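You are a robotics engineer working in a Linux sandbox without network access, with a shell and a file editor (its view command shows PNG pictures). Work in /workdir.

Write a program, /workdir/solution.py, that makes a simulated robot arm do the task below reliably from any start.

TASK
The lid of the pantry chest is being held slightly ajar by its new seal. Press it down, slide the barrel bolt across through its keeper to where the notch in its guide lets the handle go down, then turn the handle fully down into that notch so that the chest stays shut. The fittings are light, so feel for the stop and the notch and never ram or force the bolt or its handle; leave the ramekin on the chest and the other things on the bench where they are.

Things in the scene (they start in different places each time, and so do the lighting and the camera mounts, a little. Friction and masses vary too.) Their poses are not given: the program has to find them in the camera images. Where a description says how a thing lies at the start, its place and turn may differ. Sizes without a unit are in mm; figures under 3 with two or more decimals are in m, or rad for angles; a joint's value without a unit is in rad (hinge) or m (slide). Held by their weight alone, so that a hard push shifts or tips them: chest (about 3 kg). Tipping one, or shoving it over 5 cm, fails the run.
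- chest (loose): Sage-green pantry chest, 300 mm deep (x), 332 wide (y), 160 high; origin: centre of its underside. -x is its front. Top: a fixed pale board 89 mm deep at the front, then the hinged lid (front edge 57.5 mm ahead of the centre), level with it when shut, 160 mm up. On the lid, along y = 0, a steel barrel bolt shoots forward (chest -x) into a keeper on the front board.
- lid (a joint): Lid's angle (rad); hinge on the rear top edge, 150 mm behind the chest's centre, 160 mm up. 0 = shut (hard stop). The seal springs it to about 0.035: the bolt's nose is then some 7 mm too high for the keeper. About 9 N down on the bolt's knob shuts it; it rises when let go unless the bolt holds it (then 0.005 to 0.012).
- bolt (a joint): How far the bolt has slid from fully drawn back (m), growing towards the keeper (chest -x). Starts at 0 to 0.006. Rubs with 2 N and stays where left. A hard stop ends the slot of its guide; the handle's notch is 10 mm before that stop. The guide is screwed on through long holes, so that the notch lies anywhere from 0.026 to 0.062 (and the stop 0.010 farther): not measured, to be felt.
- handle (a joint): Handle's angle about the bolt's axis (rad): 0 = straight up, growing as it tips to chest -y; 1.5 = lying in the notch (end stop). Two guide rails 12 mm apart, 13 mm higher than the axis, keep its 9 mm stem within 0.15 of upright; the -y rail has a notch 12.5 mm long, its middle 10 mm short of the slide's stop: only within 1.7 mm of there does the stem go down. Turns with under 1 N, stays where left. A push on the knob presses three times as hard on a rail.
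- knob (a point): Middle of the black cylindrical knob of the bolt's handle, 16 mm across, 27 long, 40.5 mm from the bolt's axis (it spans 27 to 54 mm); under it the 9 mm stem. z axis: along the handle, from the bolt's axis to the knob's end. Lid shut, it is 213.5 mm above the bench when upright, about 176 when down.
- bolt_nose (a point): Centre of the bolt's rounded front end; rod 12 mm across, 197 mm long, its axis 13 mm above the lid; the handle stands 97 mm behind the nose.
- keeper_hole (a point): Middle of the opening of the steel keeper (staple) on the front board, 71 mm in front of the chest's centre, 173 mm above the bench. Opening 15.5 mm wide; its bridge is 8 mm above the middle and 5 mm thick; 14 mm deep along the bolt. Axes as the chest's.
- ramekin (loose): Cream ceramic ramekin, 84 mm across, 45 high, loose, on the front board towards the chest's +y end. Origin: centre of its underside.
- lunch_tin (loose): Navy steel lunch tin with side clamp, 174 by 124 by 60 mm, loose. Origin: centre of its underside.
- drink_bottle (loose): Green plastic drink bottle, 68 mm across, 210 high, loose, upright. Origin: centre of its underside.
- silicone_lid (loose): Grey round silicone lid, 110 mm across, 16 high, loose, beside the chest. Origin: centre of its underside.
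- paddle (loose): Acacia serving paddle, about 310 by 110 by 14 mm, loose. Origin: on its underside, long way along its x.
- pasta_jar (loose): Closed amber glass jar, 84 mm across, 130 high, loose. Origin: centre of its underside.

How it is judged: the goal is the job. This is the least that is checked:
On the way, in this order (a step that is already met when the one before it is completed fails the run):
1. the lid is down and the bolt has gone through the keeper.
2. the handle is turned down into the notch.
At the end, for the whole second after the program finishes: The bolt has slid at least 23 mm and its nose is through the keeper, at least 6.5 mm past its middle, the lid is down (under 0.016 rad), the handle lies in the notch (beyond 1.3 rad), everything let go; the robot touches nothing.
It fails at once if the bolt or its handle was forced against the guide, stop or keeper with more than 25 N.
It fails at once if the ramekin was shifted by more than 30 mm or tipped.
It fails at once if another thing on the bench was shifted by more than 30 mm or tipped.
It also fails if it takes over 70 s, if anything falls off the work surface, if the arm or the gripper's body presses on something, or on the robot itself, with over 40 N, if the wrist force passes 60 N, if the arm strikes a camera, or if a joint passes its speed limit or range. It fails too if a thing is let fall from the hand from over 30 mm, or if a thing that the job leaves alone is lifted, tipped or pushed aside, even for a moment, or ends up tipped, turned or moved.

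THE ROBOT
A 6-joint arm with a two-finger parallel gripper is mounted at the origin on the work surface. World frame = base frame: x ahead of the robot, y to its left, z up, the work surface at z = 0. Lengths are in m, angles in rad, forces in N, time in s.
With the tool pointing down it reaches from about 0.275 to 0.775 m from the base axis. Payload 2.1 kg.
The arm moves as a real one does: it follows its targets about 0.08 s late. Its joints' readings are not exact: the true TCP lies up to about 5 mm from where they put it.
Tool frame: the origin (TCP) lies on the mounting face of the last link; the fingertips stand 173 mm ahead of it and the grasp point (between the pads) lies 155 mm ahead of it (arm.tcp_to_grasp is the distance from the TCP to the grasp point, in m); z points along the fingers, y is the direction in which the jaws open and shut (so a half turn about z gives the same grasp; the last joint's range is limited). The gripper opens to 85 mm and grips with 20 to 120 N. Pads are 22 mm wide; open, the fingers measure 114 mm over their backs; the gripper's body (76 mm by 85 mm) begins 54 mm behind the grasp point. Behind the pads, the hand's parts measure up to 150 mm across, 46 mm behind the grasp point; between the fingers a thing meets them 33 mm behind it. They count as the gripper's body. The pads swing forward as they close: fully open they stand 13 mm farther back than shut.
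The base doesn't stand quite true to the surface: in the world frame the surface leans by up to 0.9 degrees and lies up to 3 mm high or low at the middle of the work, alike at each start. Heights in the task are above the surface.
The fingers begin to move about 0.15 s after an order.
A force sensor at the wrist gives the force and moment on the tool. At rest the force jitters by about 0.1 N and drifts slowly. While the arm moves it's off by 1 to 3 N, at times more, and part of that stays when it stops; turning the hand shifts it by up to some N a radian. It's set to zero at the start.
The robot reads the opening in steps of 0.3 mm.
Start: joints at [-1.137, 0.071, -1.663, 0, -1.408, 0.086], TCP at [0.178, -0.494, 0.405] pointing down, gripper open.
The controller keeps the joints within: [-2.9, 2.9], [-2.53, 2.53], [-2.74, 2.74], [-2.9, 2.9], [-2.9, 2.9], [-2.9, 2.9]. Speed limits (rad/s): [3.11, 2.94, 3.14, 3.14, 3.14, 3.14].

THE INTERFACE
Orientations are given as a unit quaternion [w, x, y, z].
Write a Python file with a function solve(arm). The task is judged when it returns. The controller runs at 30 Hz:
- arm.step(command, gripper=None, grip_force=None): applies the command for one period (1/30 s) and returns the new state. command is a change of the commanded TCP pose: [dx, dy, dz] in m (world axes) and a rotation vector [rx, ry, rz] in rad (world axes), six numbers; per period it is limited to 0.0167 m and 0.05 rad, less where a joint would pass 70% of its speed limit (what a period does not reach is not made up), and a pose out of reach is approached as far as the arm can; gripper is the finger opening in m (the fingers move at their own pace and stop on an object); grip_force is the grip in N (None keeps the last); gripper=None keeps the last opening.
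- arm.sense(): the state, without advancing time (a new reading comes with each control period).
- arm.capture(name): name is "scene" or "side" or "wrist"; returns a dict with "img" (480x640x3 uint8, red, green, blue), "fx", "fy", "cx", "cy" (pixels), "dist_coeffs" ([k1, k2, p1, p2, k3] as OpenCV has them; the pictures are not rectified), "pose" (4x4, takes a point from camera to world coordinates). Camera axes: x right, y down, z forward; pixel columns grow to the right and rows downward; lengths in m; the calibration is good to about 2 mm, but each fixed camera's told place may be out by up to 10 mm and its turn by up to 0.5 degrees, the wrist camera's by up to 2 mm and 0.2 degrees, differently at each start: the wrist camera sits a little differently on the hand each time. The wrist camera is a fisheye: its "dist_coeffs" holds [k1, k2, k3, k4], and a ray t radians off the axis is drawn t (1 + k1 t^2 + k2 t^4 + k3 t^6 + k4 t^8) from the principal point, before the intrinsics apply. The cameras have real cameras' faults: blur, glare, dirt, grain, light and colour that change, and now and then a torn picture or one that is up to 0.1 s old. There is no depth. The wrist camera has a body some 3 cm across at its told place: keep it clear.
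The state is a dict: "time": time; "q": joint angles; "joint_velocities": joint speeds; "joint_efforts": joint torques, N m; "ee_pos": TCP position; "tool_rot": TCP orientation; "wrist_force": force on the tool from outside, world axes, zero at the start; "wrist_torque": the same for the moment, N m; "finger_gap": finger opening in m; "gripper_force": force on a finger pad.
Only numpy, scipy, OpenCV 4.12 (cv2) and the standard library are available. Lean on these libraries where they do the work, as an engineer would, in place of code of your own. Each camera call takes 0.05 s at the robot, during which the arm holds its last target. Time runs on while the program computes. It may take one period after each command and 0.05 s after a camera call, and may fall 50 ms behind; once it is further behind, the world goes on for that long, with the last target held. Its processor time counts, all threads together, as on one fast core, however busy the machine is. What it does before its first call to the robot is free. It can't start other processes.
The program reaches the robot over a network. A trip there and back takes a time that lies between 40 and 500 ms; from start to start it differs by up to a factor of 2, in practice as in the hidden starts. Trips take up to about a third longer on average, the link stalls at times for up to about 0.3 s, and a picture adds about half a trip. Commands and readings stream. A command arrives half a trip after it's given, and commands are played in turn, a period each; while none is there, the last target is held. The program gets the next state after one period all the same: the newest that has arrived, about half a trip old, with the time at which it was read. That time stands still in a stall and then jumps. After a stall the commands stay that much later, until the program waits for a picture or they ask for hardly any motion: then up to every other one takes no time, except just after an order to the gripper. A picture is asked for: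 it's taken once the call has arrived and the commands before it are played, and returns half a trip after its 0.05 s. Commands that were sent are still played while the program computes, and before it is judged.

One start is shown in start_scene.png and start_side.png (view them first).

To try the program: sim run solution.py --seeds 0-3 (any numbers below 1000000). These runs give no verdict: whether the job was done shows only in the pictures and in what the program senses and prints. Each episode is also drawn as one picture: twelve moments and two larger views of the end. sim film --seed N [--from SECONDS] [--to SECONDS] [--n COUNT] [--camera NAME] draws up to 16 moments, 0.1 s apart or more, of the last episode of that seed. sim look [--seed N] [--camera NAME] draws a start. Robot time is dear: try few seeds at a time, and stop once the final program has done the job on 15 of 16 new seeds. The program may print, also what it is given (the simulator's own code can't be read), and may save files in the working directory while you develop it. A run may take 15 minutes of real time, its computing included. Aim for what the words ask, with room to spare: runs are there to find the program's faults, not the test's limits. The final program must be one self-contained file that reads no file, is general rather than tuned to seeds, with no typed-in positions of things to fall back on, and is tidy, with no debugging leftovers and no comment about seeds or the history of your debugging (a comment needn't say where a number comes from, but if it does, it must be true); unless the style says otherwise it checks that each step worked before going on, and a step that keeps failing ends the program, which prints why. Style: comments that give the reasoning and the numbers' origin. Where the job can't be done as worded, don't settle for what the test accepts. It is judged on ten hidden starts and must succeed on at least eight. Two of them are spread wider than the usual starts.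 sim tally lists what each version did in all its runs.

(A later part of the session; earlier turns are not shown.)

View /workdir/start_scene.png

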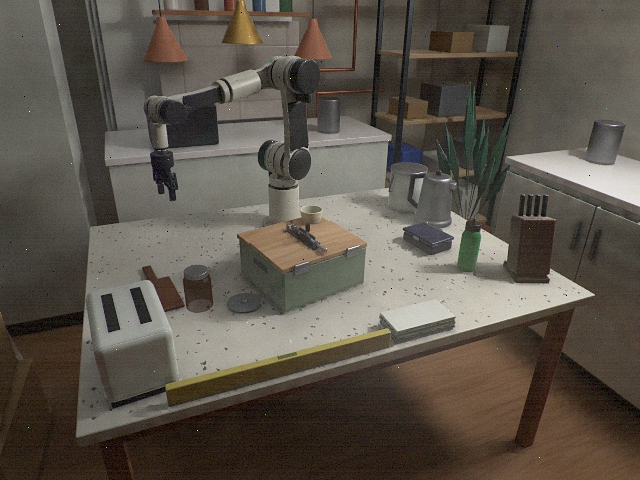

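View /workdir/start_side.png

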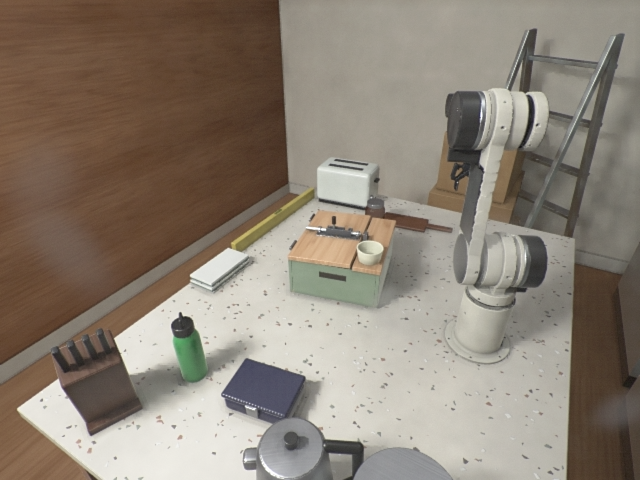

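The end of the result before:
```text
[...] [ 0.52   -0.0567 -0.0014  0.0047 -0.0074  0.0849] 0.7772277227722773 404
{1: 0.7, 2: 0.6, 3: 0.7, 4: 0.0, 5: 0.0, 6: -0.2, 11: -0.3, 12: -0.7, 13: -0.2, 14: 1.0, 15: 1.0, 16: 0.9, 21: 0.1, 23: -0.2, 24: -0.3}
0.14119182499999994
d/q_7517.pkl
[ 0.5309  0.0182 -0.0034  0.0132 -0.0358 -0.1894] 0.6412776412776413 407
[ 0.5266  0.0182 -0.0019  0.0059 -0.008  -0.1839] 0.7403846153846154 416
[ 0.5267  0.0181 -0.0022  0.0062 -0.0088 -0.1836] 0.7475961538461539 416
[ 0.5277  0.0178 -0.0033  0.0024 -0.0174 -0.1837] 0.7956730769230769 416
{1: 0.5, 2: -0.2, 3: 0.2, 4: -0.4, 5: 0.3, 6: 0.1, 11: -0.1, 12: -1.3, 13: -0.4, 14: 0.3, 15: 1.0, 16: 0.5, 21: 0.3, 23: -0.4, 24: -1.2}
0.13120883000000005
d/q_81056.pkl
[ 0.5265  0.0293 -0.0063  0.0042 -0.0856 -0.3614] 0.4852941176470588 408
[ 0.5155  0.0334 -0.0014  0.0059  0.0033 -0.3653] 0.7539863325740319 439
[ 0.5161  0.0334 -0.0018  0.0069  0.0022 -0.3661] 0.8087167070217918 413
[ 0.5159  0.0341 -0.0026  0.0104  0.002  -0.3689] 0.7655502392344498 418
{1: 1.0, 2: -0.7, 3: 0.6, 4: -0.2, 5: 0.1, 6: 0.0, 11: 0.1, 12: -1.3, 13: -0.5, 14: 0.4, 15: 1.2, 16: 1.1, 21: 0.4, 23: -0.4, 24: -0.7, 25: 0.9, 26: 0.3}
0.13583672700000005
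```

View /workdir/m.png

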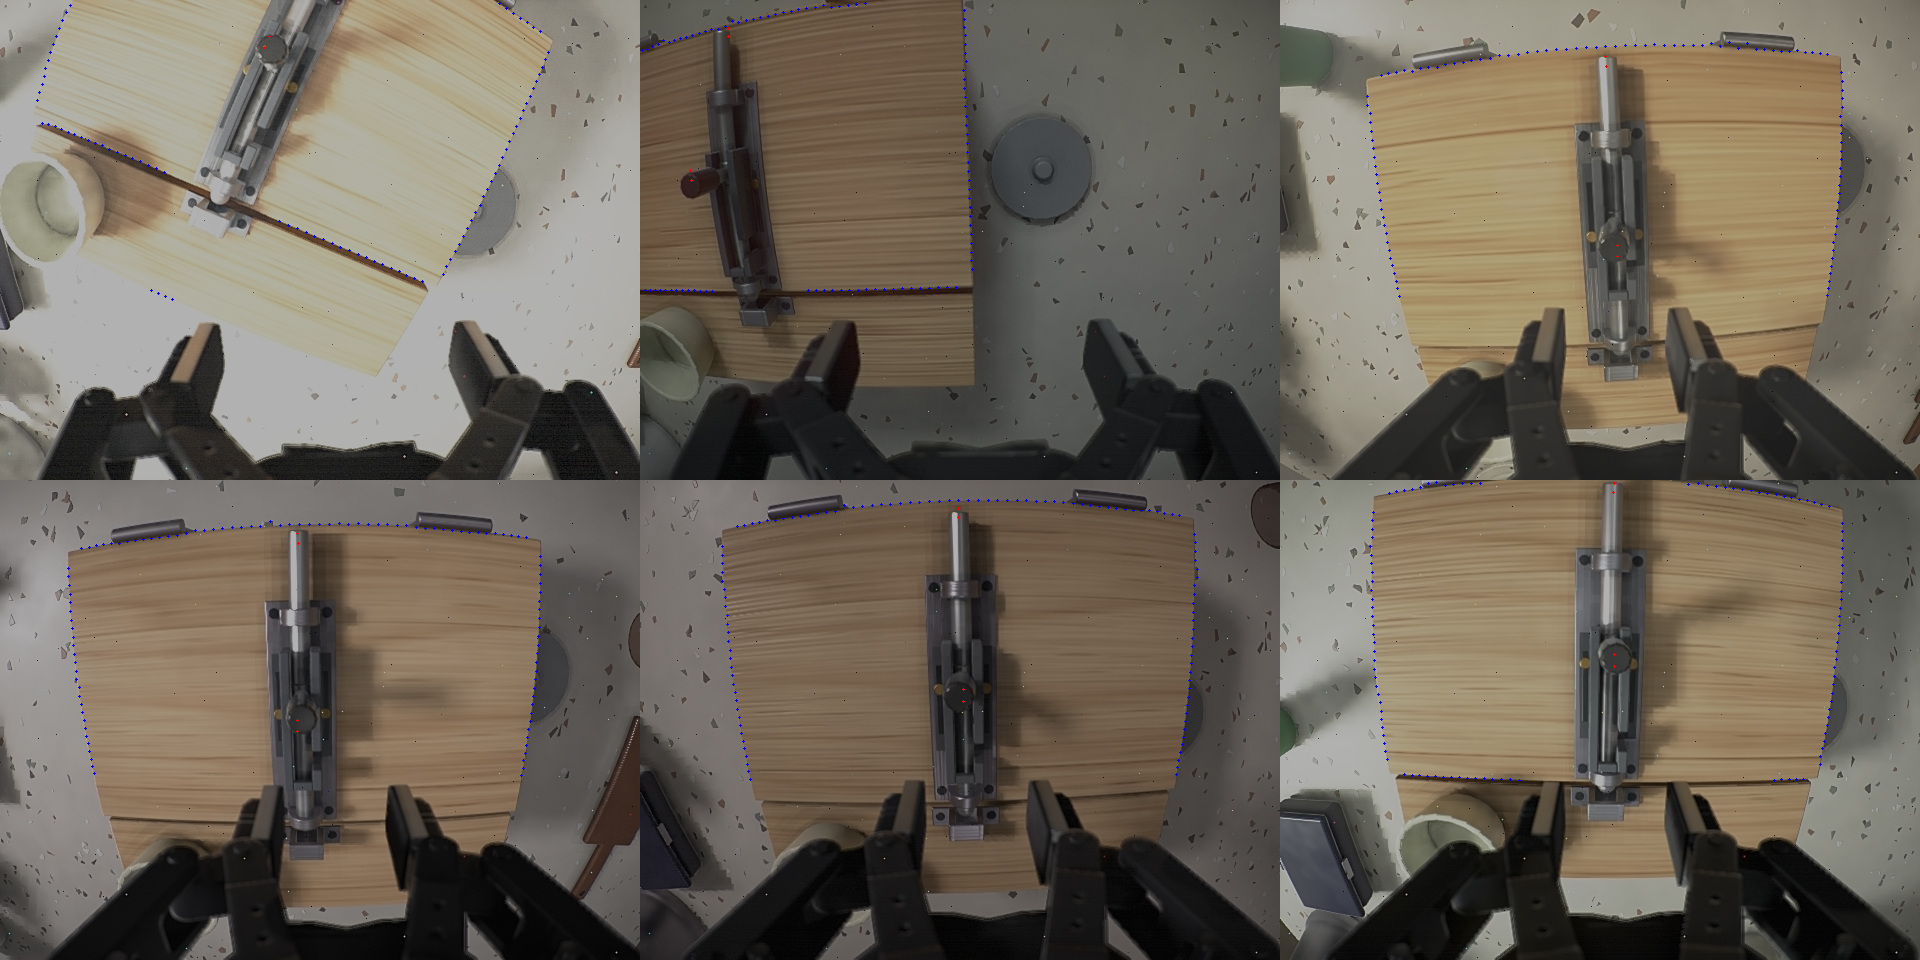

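```bash
cd /workdir; (sed '/print(/d' vis.py; cat <<'E'
import pickle
R=Rotation
def solve(arm):
    np.set_printoptions(precision=4,suppress=True)
    s=arm.sense()
    out=[];log=[]
    for n in ['scene','side']:
        c=arm.capture(n); out.append((n,c,arm.sense()))
    (sc,ch),w=find_chest([out[0][1],out[1][1]]); print(sc,ch)
    p=np.array(s['ee_pos']); r=R.from_quat(s['tool_rot'],scalar_first=True)
    def go(P,Rr,T,g=None,cap=True):
        nonlocal p,r
        n=int(T*30); p0=p.copy(); rv=(Rr*r.inv()).as_rotvec(); u0=0
        for i in range(1,n+12):
            t=min(1,i/n); u=t*t*(3-2*t)
            s=arm.step(np.r_[(P-p0)*(u-u0),rv*(u-u0)],g); u0=u
        p=np.array(P);r=Rr
        if cap: out.append(('wrist',arm.capture('wrist'),arm.sense()))
    A=chest_axes(ch); r1=R.from_matrix(A@np.diag([1,-1,-1]))
    go(ch[:3]+A@[-.06,-.07,.55],r1,2.5)
    go(ch[:3]+A@[.03,.07,.55],r1,1)
    ch,_=fit_chest([o[1] for o in out[2:]],ch);print(ch)
    A=R.from_euler('z',ch[5]).as_matrix(); r1=R.from_matrix(A@np.diag([1,-1,-1]))
    go(ch[:3]+A@[.01,0,.46],r1,1)
    ch,_=fit_chest([o[1] for o in out[2:]],ch);print(ch)
    A=R.from_euler('z',ch[5]).as_matrix(); r1=R.from_matrix(A@np.diag([1,-1,-1]))
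    K=ch[:3]+chest_axes(ch)@[.0415,0,.2173]
    O=K+[0,0,.173-.008]
    go(O+[0,0,.04],r1,.7,.036)
    go(O,r1,1.)
    F0=np.zeros(3);M0=np.zeros(3);F=np.zeros(3)
    def st(tag,v,g=None):
        nonlocal p,F
        d=A@np.array(v,float)*MM/30;p=p+d
        s=arm.step(np.r_[d,0,0,0],g,30)
        f=A.T@s['wrist_force']-F0; F=F+.4*(f-F)
        log.append((tag,np.r_[s['time'],A.T@(p-O)*1e3,A.T@(s['ee_pos']-O)*1e3,f,(A.T@s['wrist_torque']-M0),s['finger_gap']*1e3,s['gripper_force']]))
    for i in range(10): st('z',[0,0,0])
    m=np.mean([l[1] for l in log],0);F0=m[7:10];M0=m[10:13];F=F*0
    for i in range(45): st('close',[0,0,0],max(.012,.026-i*.0005))
    for i in range(30): st('centre',[0,.15*F[1],0],0.)
    for i in range(150):
        st('press',[0,.15*F[1],-2])
        if F[2]>14:break
    for i in range(15): st('hold',[0,0,0])
    out.append(('wrist',arm.capture('wrist'),arm.sense()))
    for i in range(800):
        st('slide',[-3,.15*F[1],.1*(F[2]-13)])
        if F[0]>7:break
    for i in range(20): st('hold',[0,0,0])
    for i in range(110): st('back',[3,.15*F[1],.1*(F[2]-13)])
    for i in range(45): st('ease',[0,.15*F[1],.2*(F[2])])
    for i in range(25): st('open',[0,0,0],.04)
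    out.append(('wrist',arm.capture('wrist'),arm.sense()))
    n='d/r_%d.pkl'%(out[0][1]['img'].sum()%100000);print(n)
    pickle.dump((out,log),open(n,'wb'))
E
) > probe.py; sim run probe.py --seeds 6; python3 -c "
import cv2,numpy as np,pickle,glob
np.set_printoptions(precision=2,suppress=True,linewidth=200)
for f in sorted(glob.glob('d/r_*')):
  o,l=pickle.load(open(f,'rb'))
  I=[c['img'][...,::-1] for n,c,s in o[2:]]
  cv2.imwrite('m.png',np.vstack([np.hstack([I[0],I[2],I[3]]),np.hstack(I[4:])]))
  for t,v in l[::4]: print(t,v)"
```

View /workdir/m.png

```text
seed 6: ran (44.56 s)
  peaks (forces smoothed over 0.04 s; joint_speed as a share of its limit): {'wrist_N': 20.97, 'joint_speed': 0.19}
  printed:
    0.6480110883712769 [ 0.536  -0.086   0.      0.      0.     -0.0698]
    [ 0.5358 -0.076   0.0003 -0.0026  0.0131 -0.1051]
    [ 0.5359 -0.0753  0.0005  0.0067  0.011  -0.105 ]
    d/r_13360.pkl
seed 6 drawn, picture: /workdir/pics/film_7_6.png
1 run
z [ 9.16  0.    0.    0.    0.    0.02  0.12 -4.94 -1.3   0.15 -0.04  0.15 -0.11 35.86  0.  ]
z [ 9.3   0.    0.    0.   -0.    0.01  0.12 -5.09 -1.33  0.17 -0.05  0.15 -0.11 35.86  0.  ]
z [ 9.44  0.    0.    0.    0.    0.02  0.12 -4.88 -1.25  0.17 -0.04  0.15 -0.1  35.86  0.  ]
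close [ 9.57  0.    0.    0.   -0.    0.01  0.11  0.12  0.11 -0.01  0.    0.   -0.   35.86  0.  ]
close [ 9.69  0.    0.    0.   -0.    0.    0.11 -0.01  0.07  0.02  0.    0.   -0.01 35.86  0.  ]
close [ 9.81  0.    0.    0.   -0.01  0.02  0.11  0.06  0.06  0.09  0.   -0.01  0.   24.9   0.  ]
close [ 9.97  0.    0.    0.    0.    0.02  0.11  0.03  0.03 -0.02 -0.    0.   -0.01 22.24  0.  ]
close [10.1   0.    0.    0.    0.    0.01  0.14 -0.01  0.08  0.02  0.    0.   -0.01 20.58  0.  ]
close [10.24  0.    0.    0.    0.    0.01  0.12  0.    0.04 -0.02 -0.   -0.01  0.   18.59  0.  ]
close [10.38  0.    0.    0.   -0.01  0.02  0.11 -0.16  0.92  0.31  0.18  0.04  0.   16.6   0.48]
close [10.48  0.    0.    0.   -0.01  0.06  0.11 -1.    3.2   1.    0.71  0.18  0.01 15.27 15.17]
close [10.64  0.    0.    0.   -0.02  0.1   0.1  -1.67  3.24  1.35  0.77  0.27  0.02 14.94 29.33]
close [10.76  0.    0.    0.   -0.01  0.09  0.11 -1.67  3.29  1.4   0.77  0.27  0.01 14.94 29.33]
close [10.91  0.    0.    0.   -0.01  0.09  0.11 -1.66  3.28  1.44  0.77  0.27  0.02 14.94 29.33]
centre [11.04 -0.    0.03  0.   -0.01  0.1   0.11 -1.59  3.37  1.59  0.78  0.28  0.02 14.94 29.33]
centre [11.18 -0.    0.1   0.   -0.01  0.1   0.1  -1.63  3.3   1.48  0.77  0.27  0.02 14.94 29.33]
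centre [11.31  0.    0.17  0.   -0.01  0.09  0.11 -1.42  3.38  1.36  0.77  0.27  0.01 14.94 29.33]
centre [11.43 -0.    0.23  0.   -0.02  0.09  0.1  -1.5   3.31  1.39  0.78  0.27  0.02 14.94 29.33]
centre [11.56 -0.    0.3   0.   -0.01  0.09  0.11 -1.55  3.34  1.55  0.78  0.27  0.02 14.94 29.33]
centre [11.71 -0.    0.37  0.   -0.01  0.17  0.11 -1.51  2.55  1.59  0.6   0.28  0.01 14.94 29.31]
centre [11.84  0.    0.42  0.   -0.01  0.27  0.11 -1.57  1.78  1.41  0.43  0.29  0.02 14.94 29.23]
centre [11.97  0.    0.45  0.   -0.01  0.33  0.09 -1.82  1.23  1.51  0.29  0.29  0.01 14.94 29.18]
press [12.11  0.    0.48 -0.27  0.    0.39  0.12 -1.85  1.16  1.42  0.28  0.31  0.02 14.94 29.17]
press [12.22  0.    0.5  -0.53 -0.04  0.42  0.02 -1.49  0.92  1.58  0.25  0.23  0.01 14.94 29.17]
press [12.22 -0.    0.52 -0.8  -0.04  0.42  0.02 -1.49  0.92  1.58  0.25  0.23  0.01 14.94 29.17]
press [12.51  0.    0.54 -1.07 -0.02  0.47 -0.24 -1.91  0.5   2.78  0.16  0.32  0.01 14.94 29.24]
press [12.64  0.    0.54 -1.33 -0.04  0.5  -0.55 -1.65  0.    3.35  0.12  0.29  0.02 14.94 29.29]
press [12.78  0.    0.55 -1.6  -0.04  0.52 -0.72 -1.64 -0.02  3.64  0.11  0.27  0.02 14.94 29.33]
press [12.9   0.    0.55 -1.87 -0.04  0.51 -0.89 -1.81  0.24  4.01  0.12  0.26  0.02 14.94 29.37]
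press [13.03  0.    0.55 -2.13 -0.06  0.52 -1.06 -1.7   0.11  4.37  0.1   0.25  0.01 14.94 29.41]
press [13.18  0.    0.56 -2.4  -0.03  0.53 -1.36 -1.63  0.16  5.21  0.1   0.22  0.01 14.94 29.49]
press [13.31  0.    0.56 -2.67  0.01  0.55 -1.62 -1.58 -0.1   5.97  0.09  0.2   0.01 14.94 29.54]
press [13.44  0.    0.56 -2.93  0.02  0.54 -1.8  -1.67  0.09  6.33  0.1   0.19  0.01 14.94 29.58]
press [13.56  0.    0.56 -3.2   0.04  0.54 -1.97 -1.55 -0.05  6.74  0.09  0.18  0.01 14.94 29.61]
press [13.71  0.    0.56 -3.47  0.06  0.54 -2.17 -1.69 -0.12  7.32  0.1   0.17  0.01 14.94 29.66]
press [13.84 -0.    0.56 -3.73  0.07  0.54 -2.36 -1.63 -0.04  8.06  0.1   0.17  0.01 14.94 29.7 ]
press [13.97 -0.    0.55 -4.    0.09  0.55 -2.54 -1.7  -0.18  8.25  0.1   0.14  0.01 14.94 29.74]
press [14.09 -0.    0.55 -4.27  0.11  0.54 -2.7  -1.71  0.31  8.72  0.16  0.14  0.01 14.94 29.77]
press [14.24 -0.    0.56 -4.53  0.13  0.54 -2.9  -1.71  0.31  9.44  0.17  0.13  0.01 14.94 29.82]
press [14.38 -0.    0.57 -4.8   0.14  0.54 -3.1  -1.64  0.35  9.91  0.17  0.11  0.01 14.94 29.86]
press [14.5  -0.    0.58 -5.07  0.16  0.55 -3.26 -1.78  0.43 10.43  0.17  0.11 -0.   14.94 29.91]
press [14.59 -0.    0.59 -5.33  0.17  0.54 -3.38 -1.82  0.57 10.86  0.16  0.11 -0.01 14.94 29.94]
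press [14.59 -0.    0.6  -5.6   0.17  0.54 -3.38 -1.82  0.57 10.86  0.16  0.11 -0.01 14.94 29.94]
press [14.91 -0.    0.61 -5.87  0.19  0.57 -3.57 -1.91  0.42 11.3   0.16  0.1   0.   14.94 29.98]
press [15.04 -0.    0.62 -6.13  0.27  0.57 -3.69 -1.9   0.53 14.48  0.2   0.08  0.01 14.94 30.27]
hold [15.17 -0.    0.62 -6.2   0.36  0.6  -3.73 -1.75  0.64 16.88  0.22  0.07  0.   14.94 30.56]
hold [15.3  -0.    0.62 -6.2   0.37  0.59 -3.74 -1.89  0.66 17.15  0.22  0.09 -0.01 14.94 30.57]
hold [15.43 -0.    0.62 -6.2   0.38  0.6  -3.74 -1.9   0.73 17.13  0.21  0.09 -0.   14.94 30.57]
hold [15.57 -0.    0.62 -6.2   0.38  0.6  -3.74 -1.83  0.66 17.16  0.21  0.09 -0.   14.94 30.57]
slide [15.88 -0.4   0.63 -6.14  0.37  0.6  -3.78 -1.74  0.59 18.34  0.24  0.05  0.   14.94 30.66]
slide [16.   -0.8   0.65 -6.06  0.3   0.62 -3.84 -0.84  0.76 20.89  0.27 -0.1  -0.   14.94 30.97]
slide [16.13 -1.2   0.66 -5.97  0.07  0.63 -3.8   1.03  0.58 19.4   0.23 -0.49 -0.01 14.94 30.87]
slide [16.26 -1.6   0.67 -5.88 -0.21  0.63 -3.78  2.38  0.44 18.34  0.19 -0.67 -0.   14.94 30.8 ]
slide [16.41 -2.    0.68 -5.81 -0.65  0.64 -3.77  2.15  0.47 17.87  0.19 -0.68 -0.01 14.94 30.77]
slide [16.54 -2.4   0.69 -5.74 -1.07  0.64 -3.77  2.27  0.38 17.53  0.18 -0.69 -0.01 14.94 30.74]
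slide [16.68 -2.8   0.7  -5.68 -1.47  0.65 -3.76  2.37  0.56 17.1   0.17 -0.68 -0.   14.94 30.71]
slide [16.8  -3.2   0.71 -5.63 -1.85  0.65 -3.74  2.31  0.19 16.81  0.15 -0.68  0.01 14.94 30.67]
slide [16.94 -3.6   0.71 -5.58 -2.29  0.66 -3.73  2.29  0.26 16.53  0.15 -0.68 -0.01 14.94 30.63]
slide [17.05 -4.    0.72 -5.53 -2.62  0.65 -3.74  2.32  0.19 16.21  0.14 -0.68 -0.01 14.94 30.61]
slide [17.05 -4.4   0.72 -5.49 -2.62  0.65 -3.74  2.32  0.19 16.21  0.14 -0.68 -0.01 14.94 30.61]
slide [17.34 -4.8   0.73 -5.45 -3.11  0.66 -3.73  2.24  0.58 16.24  0.17 -0.68 -0.01 14.94 30.57]
slide [17.48 -5.2   0.74 -5.41 -3.49  0.65 -3.73  2.32  0.61 15.53  0.16 -0.67  0.   14.94 30.55]
slide [17.61 -5.6   0.75 -5.37 -3.91  0.66 -3.71  2.19  0.37 15.21  0.15 -0.68 -0.01 14.94 30.53]
slide [17.73 -6.    0.76 -5.34 -4.27  0.67 -3.71  2.26  0.38 15.07  0.12 -0.68 -0.01 14.94 30.5 ]
slide [17.88 -6.4   0.77 -5.32 -4.72  0.67 -3.7   2.35  0.31 14.95  0.11 -0.67 -0.   14.94 30.46]
slide [18.   -6.8   0.77 -5.29 -5.11  0.68 -3.7   2.05  0.19 14.71  0.11 -0.67 -0.01 14.94 30.44]
slide [18.13 -7.2   0.78 -5.27 -5.51  0.67 -3.7   2.16  0.19 14.65  0.1  -0.67 -0.01 14.94 30.42]
slide [18.27 -7.6   0.78 -5.24 -5.91  0.68 -3.68  2.1   0.11 14.65  0.09 -0.66 -0.01 14.94 30.4 ]
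slide [18.41 -8.    0.78 -5.22 -6.34  0.68 -3.69  2.07  0.22 14.81  0.08 -0.66 -0.01 14.94 30.39]
slide [18.54 -8.4   0.79 -5.2  -6.74  0.7  -3.68  2.1   0.19 14.56  0.07 -0.66 -0.01 14.94 30.38]
slide [18.68 -8.8   0.79 -5.18 -7.15  0.69 -3.67  2.08  0.06 14.5   0.08 -0.66 -0.01 14.94 30.36]
slide [18.79 -9.2   0.79 -5.16 -7.5   0.68 -3.68  2.15  0.02 14.4   0.08 -0.67 -0.01 14.94 30.35]
slide [18.94 -9.6   0.79 -5.14 -7.96  0.7  -3.68  2.02  0.13 14.15  0.07 -0.67 -0.01 14.94 30.33]
slide [ 19.06 -10.     0.79  -5.13  -8.32   0.69  -3.67   2.04   0.12  13.99   0.07  -0.67  -0.01  14.94  30.33]
slide [ 19.2  -10.4    0.79  -5.11  -8.74   0.69  -3.67   2.33   0.22  13.96   0.07  -0.68  -0.01  14.94  30.32]
slide [ 19.33 -10.8    0.8   -5.1   -9.13   0.7   -3.66   2.44   0.31  13.9    0.07  -0.67  -0.01  14.94  30.31]
slide [ 19.48 -11.2    0.8   -5.09  -9.56   0.7   -3.66   2.36   0.1   13.99   0.07  -0.67  -0.    14.94  30.31]
slide [ 19.6  -11.6    0.8   -5.07  -9.94   0.71  -3.68   2.46  -0.03  14.02   0.06  -0.67  -0.    14.94  30.3 ]
slide [ 19.73 -12.     0.81  -5.06 -10.34   0.7   -3.67   2.48  -0.08  13.92   0.05  -0.66  -0.    14.94  30.29]
slide [ 19.88 -12.4    0.81  -5.05 -10.78   0.71  -3.67   2.48   0.07  13.82   0.05  -0.67  -0.01  14.94  30.28]
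slide [ 20.01 -12.8    0.81  -5.04 -11.18   0.7   -3.65   2.3    0.11  13.94   0.06  -0.66  -0.    14.94  30.27]
slide [ 20.13 -13.2    0.81  -5.03 -11.55   0.7   -3.65   2.33   0.38  13.71   0.07  -0.67  -0.02  14.94  30.27]
slide [ 20.15 -13.6    0.82  -5.01 -11.61   0.7   -3.66   2.31   0.53  13.82   0.07  -0.66  -0.01  14.94  30.27]
slide [ 20.4  -14.     0.83  -5.01 -12.34   0.71  -3.65   2.     0.23  13.49   0.06  -0.66  -0.01  14.94  30.24]
slide [ 20.54 -14.4    0.83  -5.   -12.7    0.71  -3.65   2.    -0.15  13.79   0.04  -0.66  -0.01  14.94  30.26]
slide [ 20.66 -14.8    0.83  -4.99 -13.05   0.73  -3.64   2.17  -0.1   13.37   0.04  -0.66  -0.01  14.94  30.24]
slide [ 20.79 -15.2    0.83  -4.98 -13.46   0.72  -3.64   2.14  -0.06  13.31   0.04  -0.66  -0.01  14.94  30.24]
slide [ 20.93 -15.6    0.83  -4.98 -13.88   0.73  -3.63   2.19  -0.12  13.25   0.05  -0.66  -0.01  14.94  30.23]
slide [ 21.07 -16.     0.82  -4.97 -14.29   0.72  -3.65   2.24  -0.18  13.06   0.04  -0.66  -0.01  14.94  30.23]
slide [ 21.21 -16.4    0.82  -4.97 -14.71   0.72  -3.64   2.14  -0.19  12.86   0.05  -0.66  -0.01  14.94  30.23]
slide [ 21.34 -16.8    0.82  -4.97 -15.1    0.72  -3.63   2.25  -0.1   13.19   0.05  -0.66  -0.01  14.94  30.23]
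slide [ 21.47 -17.2    0.81  -4.97 -15.48   0.73  -3.64   2.3   -0.06  13.23   0.07  -0.66  -0.01  14.94  30.23]
slide [ 21.6  -17.6    0.81  -4.96 -15.88   0.71  -3.63   2.31  -0.09  13.28   0.07  -0.66  -0.    14.94  30.23]
slide [ 21.74 -18.     0.81  -4.96 -16.3    0.73  -3.63   2.12   0.02  13.47   0.06  -0.66  -0.    14.94  30.23]
slide [ 21.87 -18.4    0.81  -4.96 -16.69   0.72  -3.64   2.33   0.05  13.3    0.08  -0.67  -0.01  14.94  30.22]
slide [ 22.   -18.8    0.82  -4.95 -17.08   0.72  -3.65   2.17   0.33  12.94   0.08  -0.67  -0.01  14.94  30.22]
slide [ 22.12 -19.2    0.82  -4.95 -17.47   0.73  -3.64   1.9    0.15  13.08   0.08  -0.66  -0.02  14.94  30.22]
slide [ 22.27 -19.6    0.83  -4.95 -17.91   0.73  -3.63   1.9    0.23  13.22   0.06  -0.66  -0.02  14.94  30.22]
slide [ 22.41 -20.     0.84  -4.95 -18.31   0.71  -3.63   2.     0.17  13.04   0.06  -0.65  -0.02  14.94  30.22]
slide [ 22.53 -20.4    0.84  -4.95 -18.69   0.74  -3.64   1.89   0.22  13.07   0.06  -0.65  -0.02  14.94  30.22]
slide [ 22.67 -20.8    0.84  -4.95 -19.08   0.73  -3.64   1.83   0.2   12.57   0.07  -0.67  -0.02  14.94  30.22]
slide [ 22.8  -21.2    0.85  -4.95 -19.49   0.73  -3.63   1.89   0.33  12.87   0.06  -0.66  -0.03  14.94  30.22]
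slide [ 22.94 -21.6    0.85  -4.95 -19.9    0.74  -3.63   1.86   0.16  12.94   0.05  -0.66  -0.01  14.94  30.22]
slide [ 23.07 -22.     0.86  -4.95 -20.31   0.75  -3.63   2.01  -0.15  13.07   0.04  -0.65  -0.01  14.94  30.22]
slide [ 23.21 -22.4    0.86  -4.95 -20.71   0.74  -3.63   2.16  -0.17  13.27   0.03  -0.66  -0.01  14.94  30.22]
slide [ 23.34 -22.8    0.85  -4.95 -21.11   0.75  -3.64   2.08  -0.26  13.13   0.02  -0.65  -0.01  14.94  30.22]
slide [ 23.48 -23.2    0.85  -4.95 -21.51   0.75  -3.64   2.15  -0.28  13.37   0.02  -0.66  -0.01  14.94  30.22]
slide [ 23.61 -23.6    0.84  -4.95 -21.91   0.74  -3.63   2.03  -0.28  13.39   0.02  -0.65  -0.01  14.94  30.22]
slide [ 23.73 -24.     0.84  -4.94 -22.28   0.74  -3.64   1.9   -0.28  13.24   0.04  -0.65  -0.01  14.94  30.22]
slide [ 23.86 -24.4    0.83  -4.94 -22.66   0.74  -3.63   1.96   0.06  13.12   0.05  -0.66  -0.02  14.94  30.22]
slide [ 24.   -24.8    0.83  -4.94 -23.08   0.73  -3.62   2.27   0.12  12.76   0.06  -0.66  -0.    14.94  30.22]
slide [ 24.14 -25.2    0.83  -4.94 -23.5    0.75  -3.64   2.35  -0.16  13.     0.06  -0.67   0.01  14.94  30.21]
slide [ 24.27 -25.6    0.83  -4.94 -23.88   0.75  -3.63   2.28  -0.11  12.94   0.07  -0.66   0.01  14.94  30.21]
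slide [ 24.4  -26.     0.83  -4.94 -24.28   0.74  -3.62   2.57  -0.13  13.05   0.06  -0.66   0.    14.94  30.22]
slide [ 24.53 -26.4    0.82  -4.94 -24.68   0.73  -3.63   2.27  -0.11  13.05   0.07  -0.67   0.01  14.94  30.21]
slide [ 24.67 -26.8    0.82  -4.94 -25.08   0.76  -3.62   2.35   0.01  12.87   0.07  -0.67   0.01  14.94  30.22]
slide [ 24.81 -27.2    0.82  -4.94 -25.5    0.75  -3.63   2.01  -0.05  13.17   0.08  -0.66  -0.    14.94  30.22]
slide [ 24.94 -27.6    0.82  -4.94 -25.9    0.75  -3.63   2.36  -0.06  13.26   0.07  -0.66  -0.    14.94  30.22]
slide [ 25.07 -28.     0.82  -4.94 -26.3    0.75  -3.63   2.33   0.24  13.43   0.08  -0.66  -0.    14.94  30.22]
slide [ 25.2  -28.4    0.82  -4.93 -26.68   0.75  -3.63   2.24   0.45  13.45   0.09  -0.65  -0.01  14.94  30.22]
slide [ 25.34 -28.8    0.83  -4.93 -27.11   0.75  -3.64   2.22   0.27  13.48   0.09  -0.66  -0.01  14.94  30.22]
slide [ 25.48 -29.2    0.84  -4.92 -27.5    0.76  -3.63   2.27   0.34  13.47   0.09  -0.65  -0.01  14.94  30.22]
slide [ 25.6  -29.6    0.84  -4.92 -27.88   0.75  -3.62   2.38   0.41  13.2    0.09  -0.66  -0.01  14.94  30.21]
slide [ 25.73 -30.     0.85  -4.92 -28.25   0.75  -3.62   2.28   0.38  12.96   0.08  -0.66  -0.01  14.94  30.21]
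slide [ 25.88 -30.4    0.86  -4.91 -28.7    0.76  -3.64   2.31   0.13  12.96   0.08  -0.67  -0.01  14.94  30.21]
slide [ 26.   -30.8    0.86  -4.91 -29.08   0.76  -3.62   2.23  -0.02  12.95   0.05  -0.66  -0.01  14.94  30.21]
slide [ 26.13 -31.2    0.86  -4.92 -29.49   0.76  -3.63   2.11   0.02  12.92   0.05  -0.67  -0.01  14.94  30.21]
slide [ 26.27 -31.6    0.86  -4.92 -29.91   0.77  -3.64   2.39  -0.11  12.88   0.05  -0.67  -0.01  14.94  30.21]
slide [ 26.39 -32.     0.86  -4.92 -30.26   0.77  -3.62   2.25  -0.1   12.92   0.05  -0.66  -0.01  14.94  30.21]
slide [ 26.53 -32.4    0.86  -4.92 -30.68   0.75  -3.62   2.21  -0.03  13.04   0.04  -0.66  -0.01  14.94  30.22]
slide [ 26.68 -32.8    0.86  -4.92 -31.11   0.76  -3.64   2.08   0.1   13.05   0.05  -0.66  -0.02  14.94  30.22]
slide [ 26.81 -33.2    0.87  -4.92 -31.5    0.77  -3.63   2.4   -0.    13.18   0.05  -0.67  -0.01  14.94  30.22]
slide [ 26.93 -33.6    0.87  -4.92 -31.85   0.76  -3.62   2.05   0.03  13.19   0.05  -0.66  -0.01  14.94  30.22]
slide [ 27.06 -34.     0.87  -4.91 -32.26   0.76  -3.63   2.13  -0.1   13.13   0.04  -0.65  -0.01  14.94  30.22]
slide [ 27.2  -34.4    0.87  -4.91 -32.68   0.76  -3.62   2.21  -0.31  13.07   0.05  -0.67  -0.    14.94  30.22]
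slide [ 27.34 -34.8    0.86  -4.91 -33.1    0.77  -3.62   2.36  -0.23  13.44   0.04  -0.65  -0.01  14.94  30.22]
slide [ 27.48 -35.2    0.86  -4.91 -33.5    0.76  -3.63   2.18  -0.    13.2    0.04  -0.67  -0.01  14.94  30.21]
slide [ 27.6  -35.6    0.86  -4.9  -33.88   0.78  -3.62   2.37   0.23  13.17   0.06  -0.66  -0.01  14.94  30.21]
slide [ 27.74 -36.     0.86  -4.9  -34.31   0.77  -3.64   2.     0.12  13.07   0.06  -0.66  -0.02  14.94  30.21]
slide [ 27.88 -36.4    0.87  -4.9  -34.71   0.77  -3.62   2.02  -0.04  12.97   0.06  -0.65  -0.02  14.94  30.21]
slide [ 28.01 -36.8    0.87  -4.9  -35.1    0.77  -3.61   2.18   0.15  12.93   0.06  -0.66  -0.01  14.94  30.21]
slide [ 28.13 -37.2    0.87  -4.9  -35.48   0.76  -3.62   2.     0.02  13.     0.05  -0.66  -0.    14.94  30.21]
slide [ 28.27 -37.6    0.87  -4.9  -35.9    0.77  -3.63   2.02   0.16  13.12   0.06  -0.66  -0.02  14.94  30.21]
slide [ 28.41 -38.     0.87  -4.9  -36.3    0.77  -3.61   2.33   0.27  12.99   0.07  -0.66  -0.01  14.94  30.21]
slide [ 28.52 -38.4    0.88  -4.9  -36.65   0.77  -3.61   2.21   0.18  12.86   0.07  -0.67  -0.01  14.94  30.21]
slide [ 28.67 -38.8    0.88  -4.9  -37.09   0.77  -3.63   2.4   -0.08  12.71   0.06  -0.67  -0.01  14.94  30.21]
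slide [ 28.8  -39.2    0.88  -4.91 -37.49   0.78  -3.63   2.34  -0.14  12.71   0.05  -0.67   0.    14.94  30.21]
slide [ 28.93 -39.6    0.87  -4.91 -37.88   0.77  -3.62   1.98  -0.05  12.65   0.04  -0.67  -0.01  14.94  30.21]
slide [ 29.07 -40.     0.87  -4.91 -38.28   0.77  -3.61   2.15  -0.16  12.59   0.05  -0.67  -0.01  14.94  30.22]
slide [ 29.2  -40.4    0.87  -4.92 -38.67   0.77  -3.62   2.1   -0.28  12.75   0.06  -0.66  -0.    14.94  30.22]
slide [ 29.32 -40.8    0.86  -4.92 -39.05   0.78  -3.63   2.07  -0.08  12.81   0.06  -0.67  -0.01  14.94  30.22]
slide [ 29.48 -41.2    0.86  -4.92 -39.5    0.79  -3.62   2.08  -0.04  13.02   0.08  -0.66  -0.01  14.94  30.22]
slide [ 29.61 -41.6    0.86  -4.92 -39.9    0.77  -3.63   2.48   0.18  12.86   0.1   -0.67  -0.    14.94  30.22]
slide [ 29.74 -42.     0.86  -4.92 -40.29   0.77  -3.61   2.36  -0.07  12.93   0.08  -0.66  -0.01  14.94  30.22]
slide [ 29.87 -42.4    0.86  -4.92 -40.67   0.78  -3.62   2.19   0.09  13.26   0.07  -0.66  -0.01  14.94  30.22]
slide [ 30.01 -42.8    0.86  -4.92 -41.1    0.78  -3.62   2.18   0.33  13.37   0.08  -0.65  -0.02  14.94  30.22]
slide [ 30.13 -43.2    0.87  -4.92 -41.47   0.77  -3.63   2.09   0.35  13.27   0.08  -0.65  -0.01  14.94  30.22]
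slide [ 30.27 -43.6    0.88  -4.91 -41.87   0.77  -3.61   2.22   0.21  13.29   0.08  -0.66  -0.01  14.94  30.22]
slide [ 30.39 -44.     0.88  -4.91 -42.25   0.78  -3.61   2.05  -0.16  13.2    0.06  -0.66  -0.    14.94  30.22]
slide [ 30.54 -44.4    0.88  -4.91 -42.69   0.79  -3.62   2.1   -0.05  13.17   0.06  -0.67  -0.02  14.94  30.22]
slide [ 30.67 -44.8    0.88  -4.91 -43.08   0.79  -3.63   2.12   0.13  13.06   0.06  -0.66  -0.01  14.94  30.22]
slide [ 30.81 -45.2    0.88  -4.91 -43.5    0.77  -3.62   2.29   0.07  13.11   0.05  -0.66  -0.01  14.94  30.22]
slide [ 30.84 -45.6    0.88  -4.9  -43.6    0.77  -3.62   2.39   0.21  13.01   0.06  -0.66  -0.01  14.94  30.22]
slide [ 31.07 -46.     0.89  -4.9  -44.27   0.79  -3.62   2.02   0.23  13.29   0.06  -0.65  -0.02  14.94  30.22]
slide [ 31.2  -46.4    0.89  -4.9  -44.67   0.78  -3.62   2.03   0.17  13.16   0.06  -0.65  -0.03  14.94  30.22]
slide [ 31.34 -46.8    0.89  -4.9  -45.1    0.79  -3.61   1.79   0.17  13.25   0.05  -0.65  -0.02  14.94  30.22]
slide [ 31.47 -47.2    0.9   -4.9  -45.47   0.78  -3.61   1.74   0.04  13.13   0.05  -0.65  -0.02  14.94  30.22]
slide [ 31.6  -47.6    0.9   -4.89 -45.87   0.79  -3.61   1.7   -0.07  12.85   0.05  -0.66  -0.02  14.94  30.22]
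slide [ 31.74 -48.     0.9   -4.89 -46.3    0.79  -3.62   1.82  -0.01  12.86   0.05  -0.66  -0.02  14.94  30.22]
slide [ 31.88 -48.4    0.9   -4.9  -46.7    0.79  -3.63   1.79  -0.01  12.87   0.05  -0.66  -0.02  14.94  30.22]
slide [ 31.99 -48.8    0.9   -4.9  -47.05   0.79  -3.62   1.76   0.07  12.82   0.05  -0.65  -0.01  14.94  30.22]
slide [ 32.14 -49.2    0.9   -4.9  -47.49   0.79  -3.61   1.76   0.11  13.1    0.05  -0.64  -0.02  14.94  30.22]
slide [ 32.27 -49.6    0.9   -4.9  -47.9    0.8   -3.62   1.87  -0.11  13.05   0.05  -0.65  -0.02  14.94  30.22]
slide [ 32.4  -50.     0.9   -4.9  -48.27   0.8   -3.61   1.85   0.04  13.31   0.04  -0.65  -0.02  14.94  30.22]
slide [ 32.53 -50.4    0.9   -4.89 -48.67   0.8   -3.61   1.91   0.08  13.25   0.04  -0.65  -0.02  14.94  30.22]
slide [ 32.67 -50.8    0.9   -4.89 -49.1    0.79  -3.61   2.01   0.05  13.15   0.04  -0.65  -0.02  14.94  30.22]
slide [ 32.81 -51.2    0.9   -4.89 -49.5    0.79  -3.61   2.17   0.34  13.02   0.06  -0.66  -0.03  14.94  30.22]
slide [ 32.93 -51.6    0.91  -4.89 -49.87   0.8   -3.6    2.08   0.35  13.04   0.05  -0.66  -0.02  14.94  30.22]
slide [ 33.08 -52.     0.92  -4.89 -50.3    0.8   -3.61   2.17   0.05  12.98   0.05  -0.66  -0.01  14.94  30.22]
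slide [ 33.21 -52.4    0.92  -4.89 -50.69   0.8   -3.61   1.96   0.12  12.88   0.05  -0.66  -0.02  14.94  30.22]
slide [ 33.34 -52.8    0.92  -4.89 -51.1    0.8   -3.61   2.07  -0.03  13.08   0.03  -0.66  -0.01  14.94  30.21]
slide [ 33.48 -53.2    0.92  -4.88 -51.5    0.8   -3.61   2.18  -0.    13.17   0.02  -0.65  -0.01  14.94  30.21]
slide [ 33.6  -53.6    0.92  -4.88 -51.87   0.82  -3.6    2.25  -0.28  13.3    0.02  -0.66  -0.    14.94  30.21]
slide [ 33.74 -54.     0.92  -4.88 -52.3    0.82  -3.62   1.98  -0.06  13.37   0.02  -0.65  -0.02  14.94  30.21]
slide [ 33.88 -54.4    0.91  -4.87 -52.7    0.83  -3.61   2.23  -0.23  13.56   0.01  -0.65  -0.    14.94  30.21]
slide [ 34.01 -54.8    0.91  -4.87 -53.1    0.81  -3.6    2.28  -0.11  13.54   0.03  -0.65  -0.    14.94  30.21]
slide [ 34.14 -55.2    0.91  -4.86 -53.49   0.81  -3.59   2.42   0.06  13.35   0.03  -0.66   0.    14.94  30.21]
slide [ 34.27 -55.6    0.91  -4.86 -53.9    0.81  -3.6    2.6    0.01  13.09   0.03  -0.67  -0.01  14.94  30.2 ]
slide [ 34.41 -56.     0.91  -4.86 -54.3    0.81  -3.6    2.61   0.22  13.06   0.05  -0.67  -0.    14.94  30.2 ]
slide [ 34.54 -56.4    0.91  -4.86 -54.7    0.81  -3.6    2.55   0.23  13.07   0.05  -0.67  -0.    14.94  30.2 ]
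slide [ 34.67 -56.8    0.92  -4.86 -55.07   0.81  -3.61   2.41   0.32  12.83   0.05  -0.66  -0.01  14.94  30.2 ]
slide [ 34.8  -57.2    0.92  -4.86 -55.47   0.83  -3.6    2.06   0.08  12.66   0.05  -0.65  -0.02  14.94  30.2 ]
slide [ 34.94 -57.6    0.93  -4.86 -55.9    0.82  -3.59   2.01   0.06  12.57   0.05  -0.66  -0.02  14.94  30.2 ]
slide [ 35.08 -58.     0.93  -4.86 -56.3    0.81  -3.61   2.01  -0.09  12.88   0.04  -0.66  -0.01  14.94  30.2 ]
slide [ 35.19 -58.4    0.93  -4.87 -56.65   0.82  -3.6    1.97   0.04  12.97   0.05  -0.65  -0.02  14.94  30.2 ]
slide [ 35.34 -58.8    0.93  -4.87 -57.1    0.82  -3.59   1.96   0.1   12.79   0.05  -0.66  -0.03  14.94  30.2 ]
slide [ 35.47 -59.2    0.93  -4.87 -57.47   0.82  -3.61   2.09   0.18  12.73   0.05  -0.67  -0.02  14.94  30.2 ]
slide [ 35.6  -59.6    0.93  -4.88 -57.87   0.82  -3.59   2.29   0.25  12.69   0.05  -0.67  -0.01  14.94  30.2 ]
slide [ 35.73 -60.     0.93  -4.88 -58.25   0.83  -3.61   2.21  -0.08  12.91   0.04  -0.67  -0.01  14.94  30.2 ]
slide [ 35.87 -60.4    0.93  -4.88 -58.67   0.83  -3.61   2.23   0.01  12.86   0.03  -0.66  -0.01  14.94  30.21]
slide [ 36.   -60.8    0.93  -4.88 -59.03   0.82  -3.6    2.72   0.01  12.45   0.03  -0.8   -0.01  14.94  30.17]
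slide [ 36.14 -61.2    0.93  -4.89 -59.31   0.84  -3.59   4.51   0.    11.76   0.    -1.11  -0.02  14.94  30.08]
slide [ 36.27 -61.6    0.93  -4.91 -59.57   0.84  -3.58   6.19  -0.02  10.93  -0.    -1.42  -0.02  14.94  29.99]
slide [ 36.4  -62.     0.93  -4.94 -59.8    0.84  -3.56   8.    -0.22   9.87  -0.01  -1.72  -0.02  14.94  29.92]
hold [ 36.4  -62.     0.93  -4.94 -59.8    0.84  -3.56   8.    -0.22   9.87  -0.01  -1.72  -0.02  14.94  29.92]
hold [ 36.67 -62.     0.93  -4.94 -60.3    0.85  -3.54  11.63  -0.49   8.42  -0.04  -2.38  -0.02  14.94  29.75]
hold [ 36.8  -62.     0.93  -4.94 -60.38   0.84  -3.55  12.03  -0.37   8.04  -0.05  -2.43  -0.02  14.94  29.71]
hold [ 36.93 -62.     0.93  -4.94 -60.37   0.85  -3.55  12.06  -0.38   8.01  -0.05  -2.43  -0.02  14.94  29.71]
hold [ 37.08 -62.     0.93  -4.94 -60.37   0.84  -3.55  12.07  -0.46   8.03  -0.05  -2.43  -0.02  14.94  29.71]
back [ 37.19 -61.6    0.92  -5.   -60.37   0.85  -3.55  12.1   -0.45   8.11  -0.05  -2.43  -0.02  14.94  29.71]
back [ 37.33 -61.2    0.92  -5.07 -60.37   0.85  -3.55  11.99  -0.41   8.08  -0.05  -2.43  -0.02  14.94  29.71]
back [ 37.47 -60.8    0.91  -5.13 -60.2    0.86  -3.58   8.3   -0.6   10.52  -0.06  -1.73  -0.01  14.94  29.94]
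back [ 37.59 -60.4    0.9   -5.17 -59.98   0.86  -3.62   6.16  -0.47  11.99  -0.06  -1.37  -0.02  14.94  30.07]
back [ 37.73 -60.     0.89  -5.18 -59.71   0.87  -3.62   4.27  -0.53  13.21  -0.06  -1.02  -0.    14.94  30.18]
back [ 37.87 -59.6    0.88  -5.18 -59.47   0.89  -3.65   2.45  -0.54  14.02  -0.02  -0.69  -0.01  14.94  30.24]
back [ 38.   -59.2    0.87  -5.16 -59.21   0.9   -3.65   0.86  -0.44  14.89  -0.03  -0.39   0.01  14.94  30.32]
back [ 38.14 -58.8    0.86  -5.14 -58.94   0.91  -3.65  -0.87  -0.46  15.51  -0.04  -0.1   -0.    14.94  30.4 ]
back [ 38.26 -58.4    0.85  -5.11 -58.69   0.92  -3.67  -1.7   -0.61  15.73  -0.05   0.07   0.    14.94  30.45]
back [ 38.4  -58.     0.83  -5.07 -58.28   0.94  -3.66  -1.75  -0.85  15.71  -0.08   0.08  -0.    14.94  30.43]
back [ 38.52 -57.6    0.82  -5.04 -57.9    0.95  -3.66  -2.1   -0.72  15.53  -0.11   0.08  -0.02  14.94  30.4 ]
back [ 38.67 -57.2    0.8   -5.   -57.49   0.97  -3.65  -1.97  -0.72  15.3   -0.11   0.07  -0.01  14.94  30.38]
back [ 38.81 -56.8    0.79  -4.97 -57.07   0.98  -3.64  -1.88  -1.03  15.15  -0.16   0.08  -0.01  14.94  30.35]
back [ 38.93 -56.4    0.77  -4.94 -56.69   1.    -3.62  -2.    -0.77  14.86  -0.15   0.09  -0.02  14.94  30.32]
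back [ 39.08 -56.     0.75  -4.91 -56.28   1.02  -3.63  -2.26  -0.92  14.79  -0.2    0.09  -0.02  14.94  30.3 ]
back [ 39.2  -55.6    0.73  -4.89 -55.91   1.02  -3.61  -2.22  -1.18  14.71  -0.18   0.09  -0.02  14.94  30.29]
back [ 39.33 -55.2    0.71  -4.87 -55.56   1.05  -3.62  -2.24  -1.26  14.29  -0.23   0.09  -0.02  14.94  30.26]
back [ 39.48 -54.8    0.68  -4.85 -55.11   1.06  -3.62  -2.25  -0.99  14.36  -0.23   0.1   -0.02  14.94  30.24]
back [ 39.6  -54.4    0.66  -4.83 -54.74   1.04  -3.61  -2.5   -0.79  14.14  -0.15   0.1   -0.03  14.94  30.23]
back [ 39.74 -54.     0.64  -4.82 -54.32   1.04  -3.63  -2.45  -0.91  13.94  -0.13   0.1   -0.02  14.94  30.22]
back [ 39.88 -53.6    0.62  -4.8  -53.91   1.03  -3.6   -2.22  -0.66  13.86  -0.1    0.09  -0.01  14.94  30.21]
back [ 40.01 -53.2    0.61  -4.79 -53.52   1.02  -3.61  -2.08  -0.53  13.78  -0.07   0.09  -0.01  14.94  30.2 ]
back [ 40.13 -52.8    0.6   -4.78 -53.15   1.02  -3.61  -1.93  -0.41  13.96  -0.06   0.09  -0.02  14.94  30.19]
back [ 40.27 -52.4    0.59  -4.77 -52.73   1.02  -3.61  -2.18  -0.13  13.82  -0.04   0.09  -0.02  14.94  30.19]
back [ 40.41 -52.     0.59  -4.76 -52.33   1.02  -3.61  -2.31  -0.24  13.59  -0.04   0.09  -0.02  14.94  30.18]
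back [ 40.53 -51.6    0.59  -4.75 -51.95   1.02  -3.6   -2.24  -0.23  13.56  -0.04   0.1   -0.02  14.94  30.18]
back [ 40.67 -51.2    0.59  -4.74 -51.52   1.01  -3.6   -2.28  -0.07  13.67  -0.03   0.09  -0.03  14.94  30.17]
ease [ 40.75 -51.     0.58  -4.56 -51.31   1.02  -3.61  -2.23  -0.04  13.29  -0.02   0.09  -0.03  14.94  30.17]
ease [ 40.93 -51.     0.58  -4.2  -50.88   1.01  -3.6   -2.05   0.06  12.88  -0.02   0.07  -0.02  14.94  30.15]
ease [ 41.07 -51.     0.58  -3.88 -50.88   1.01  -3.5   -0.84  -0.17   9.04  -0.03  -0.14  -0.03  14.94  29.86]
ease [ 41.21 -51.     0.58  -3.64 -50.89   1.01  -3.45   0.06  -0.26   6.52  -0.03  -0.29  -0.02  14.94  29.61]
ease [ 41.34 -51.     0.58  -3.46 -50.88   1.    -3.37   0.7   -0.18   5.57  -0.04  -0.39  -0.02  14.94  29.52]
ease [ 41.48 -51.     0.57  -3.3  -50.86   1.01  -3.24   0.87  -0.23   5.3   -0.04  -0.43  -0.01  14.94  29.49]
ease [ 41.6  -51.     0.57  -3.16 -50.83   1.    -3.14   0.98  -0.31   5.13  -0.04  -0.46  -0.01  14.94  29.47]
ease [ 41.74 -51.     0.56  -3.02 -50.81   1.01  -3.04   1.25  -0.16   5.08  -0.03  -0.49  -0.02  14.94  29.45]
ease [ 41.86 -51.     0.56  -2.88 -50.79   0.99  -2.97   1.55  -0.15   4.9   -0.02  -0.53  -0.02  14.94  29.43]
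ease [ 42.   -51.     0.55  -2.75 -50.77   0.99  -2.87   1.53  -0.23   4.67  -0.03  -0.57  -0.02  14.94  29.41]
ease [ 42.13 -51.     0.55  -2.63 -50.81   0.97  -2.74   1.75   0.55   4.46   0.1   -0.6   -0.03  14.94  29.37]
open [ 42.27 -51.     0.55  -2.54 -50.91   0.86  -2.49   1.78   0.83   4.17   0.15  -0.59  -0.01  14.94  29.32]
open [ 42.4  -51.     0.55  -2.54 -50.96   0.74  -2.37   1.9    1.09   4.06   0.24  -0.6   -0.01  14.94  29.28]
open [ 42.53 -51.     0.55  -2.54 -51.21   0.62  -2.52  -0.13  -0.14  -0.61   0.01   0.     0.    23.24   0.  ]
open [ 42.67 -51.     0.55  -2.54 -51.17   0.49  -2.74   0.31  -0.22  -0.4    0.01  -0.02   0.01  39.84   0.  ]
open [ 42.81 -51.     0.55  -2.54 -51.17   0.48  -2.75   0.24  -0.15  -0.41   0.01  -0.02   0.02  39.84   0.  ]
open [ 42.94 -51.     0.55  -2.54 -51.17   0.48  -2.74   0.29  -0.05  -0.44   0.01  -0.01   0.01  39.84   0.  ]
open [ 43.07 -51.     0.55  -2.54 -51.17   0.52  -2.76   0.25  -0.08  -0.3    0.01  -0.02   0.01  39.84   0.  ]
```

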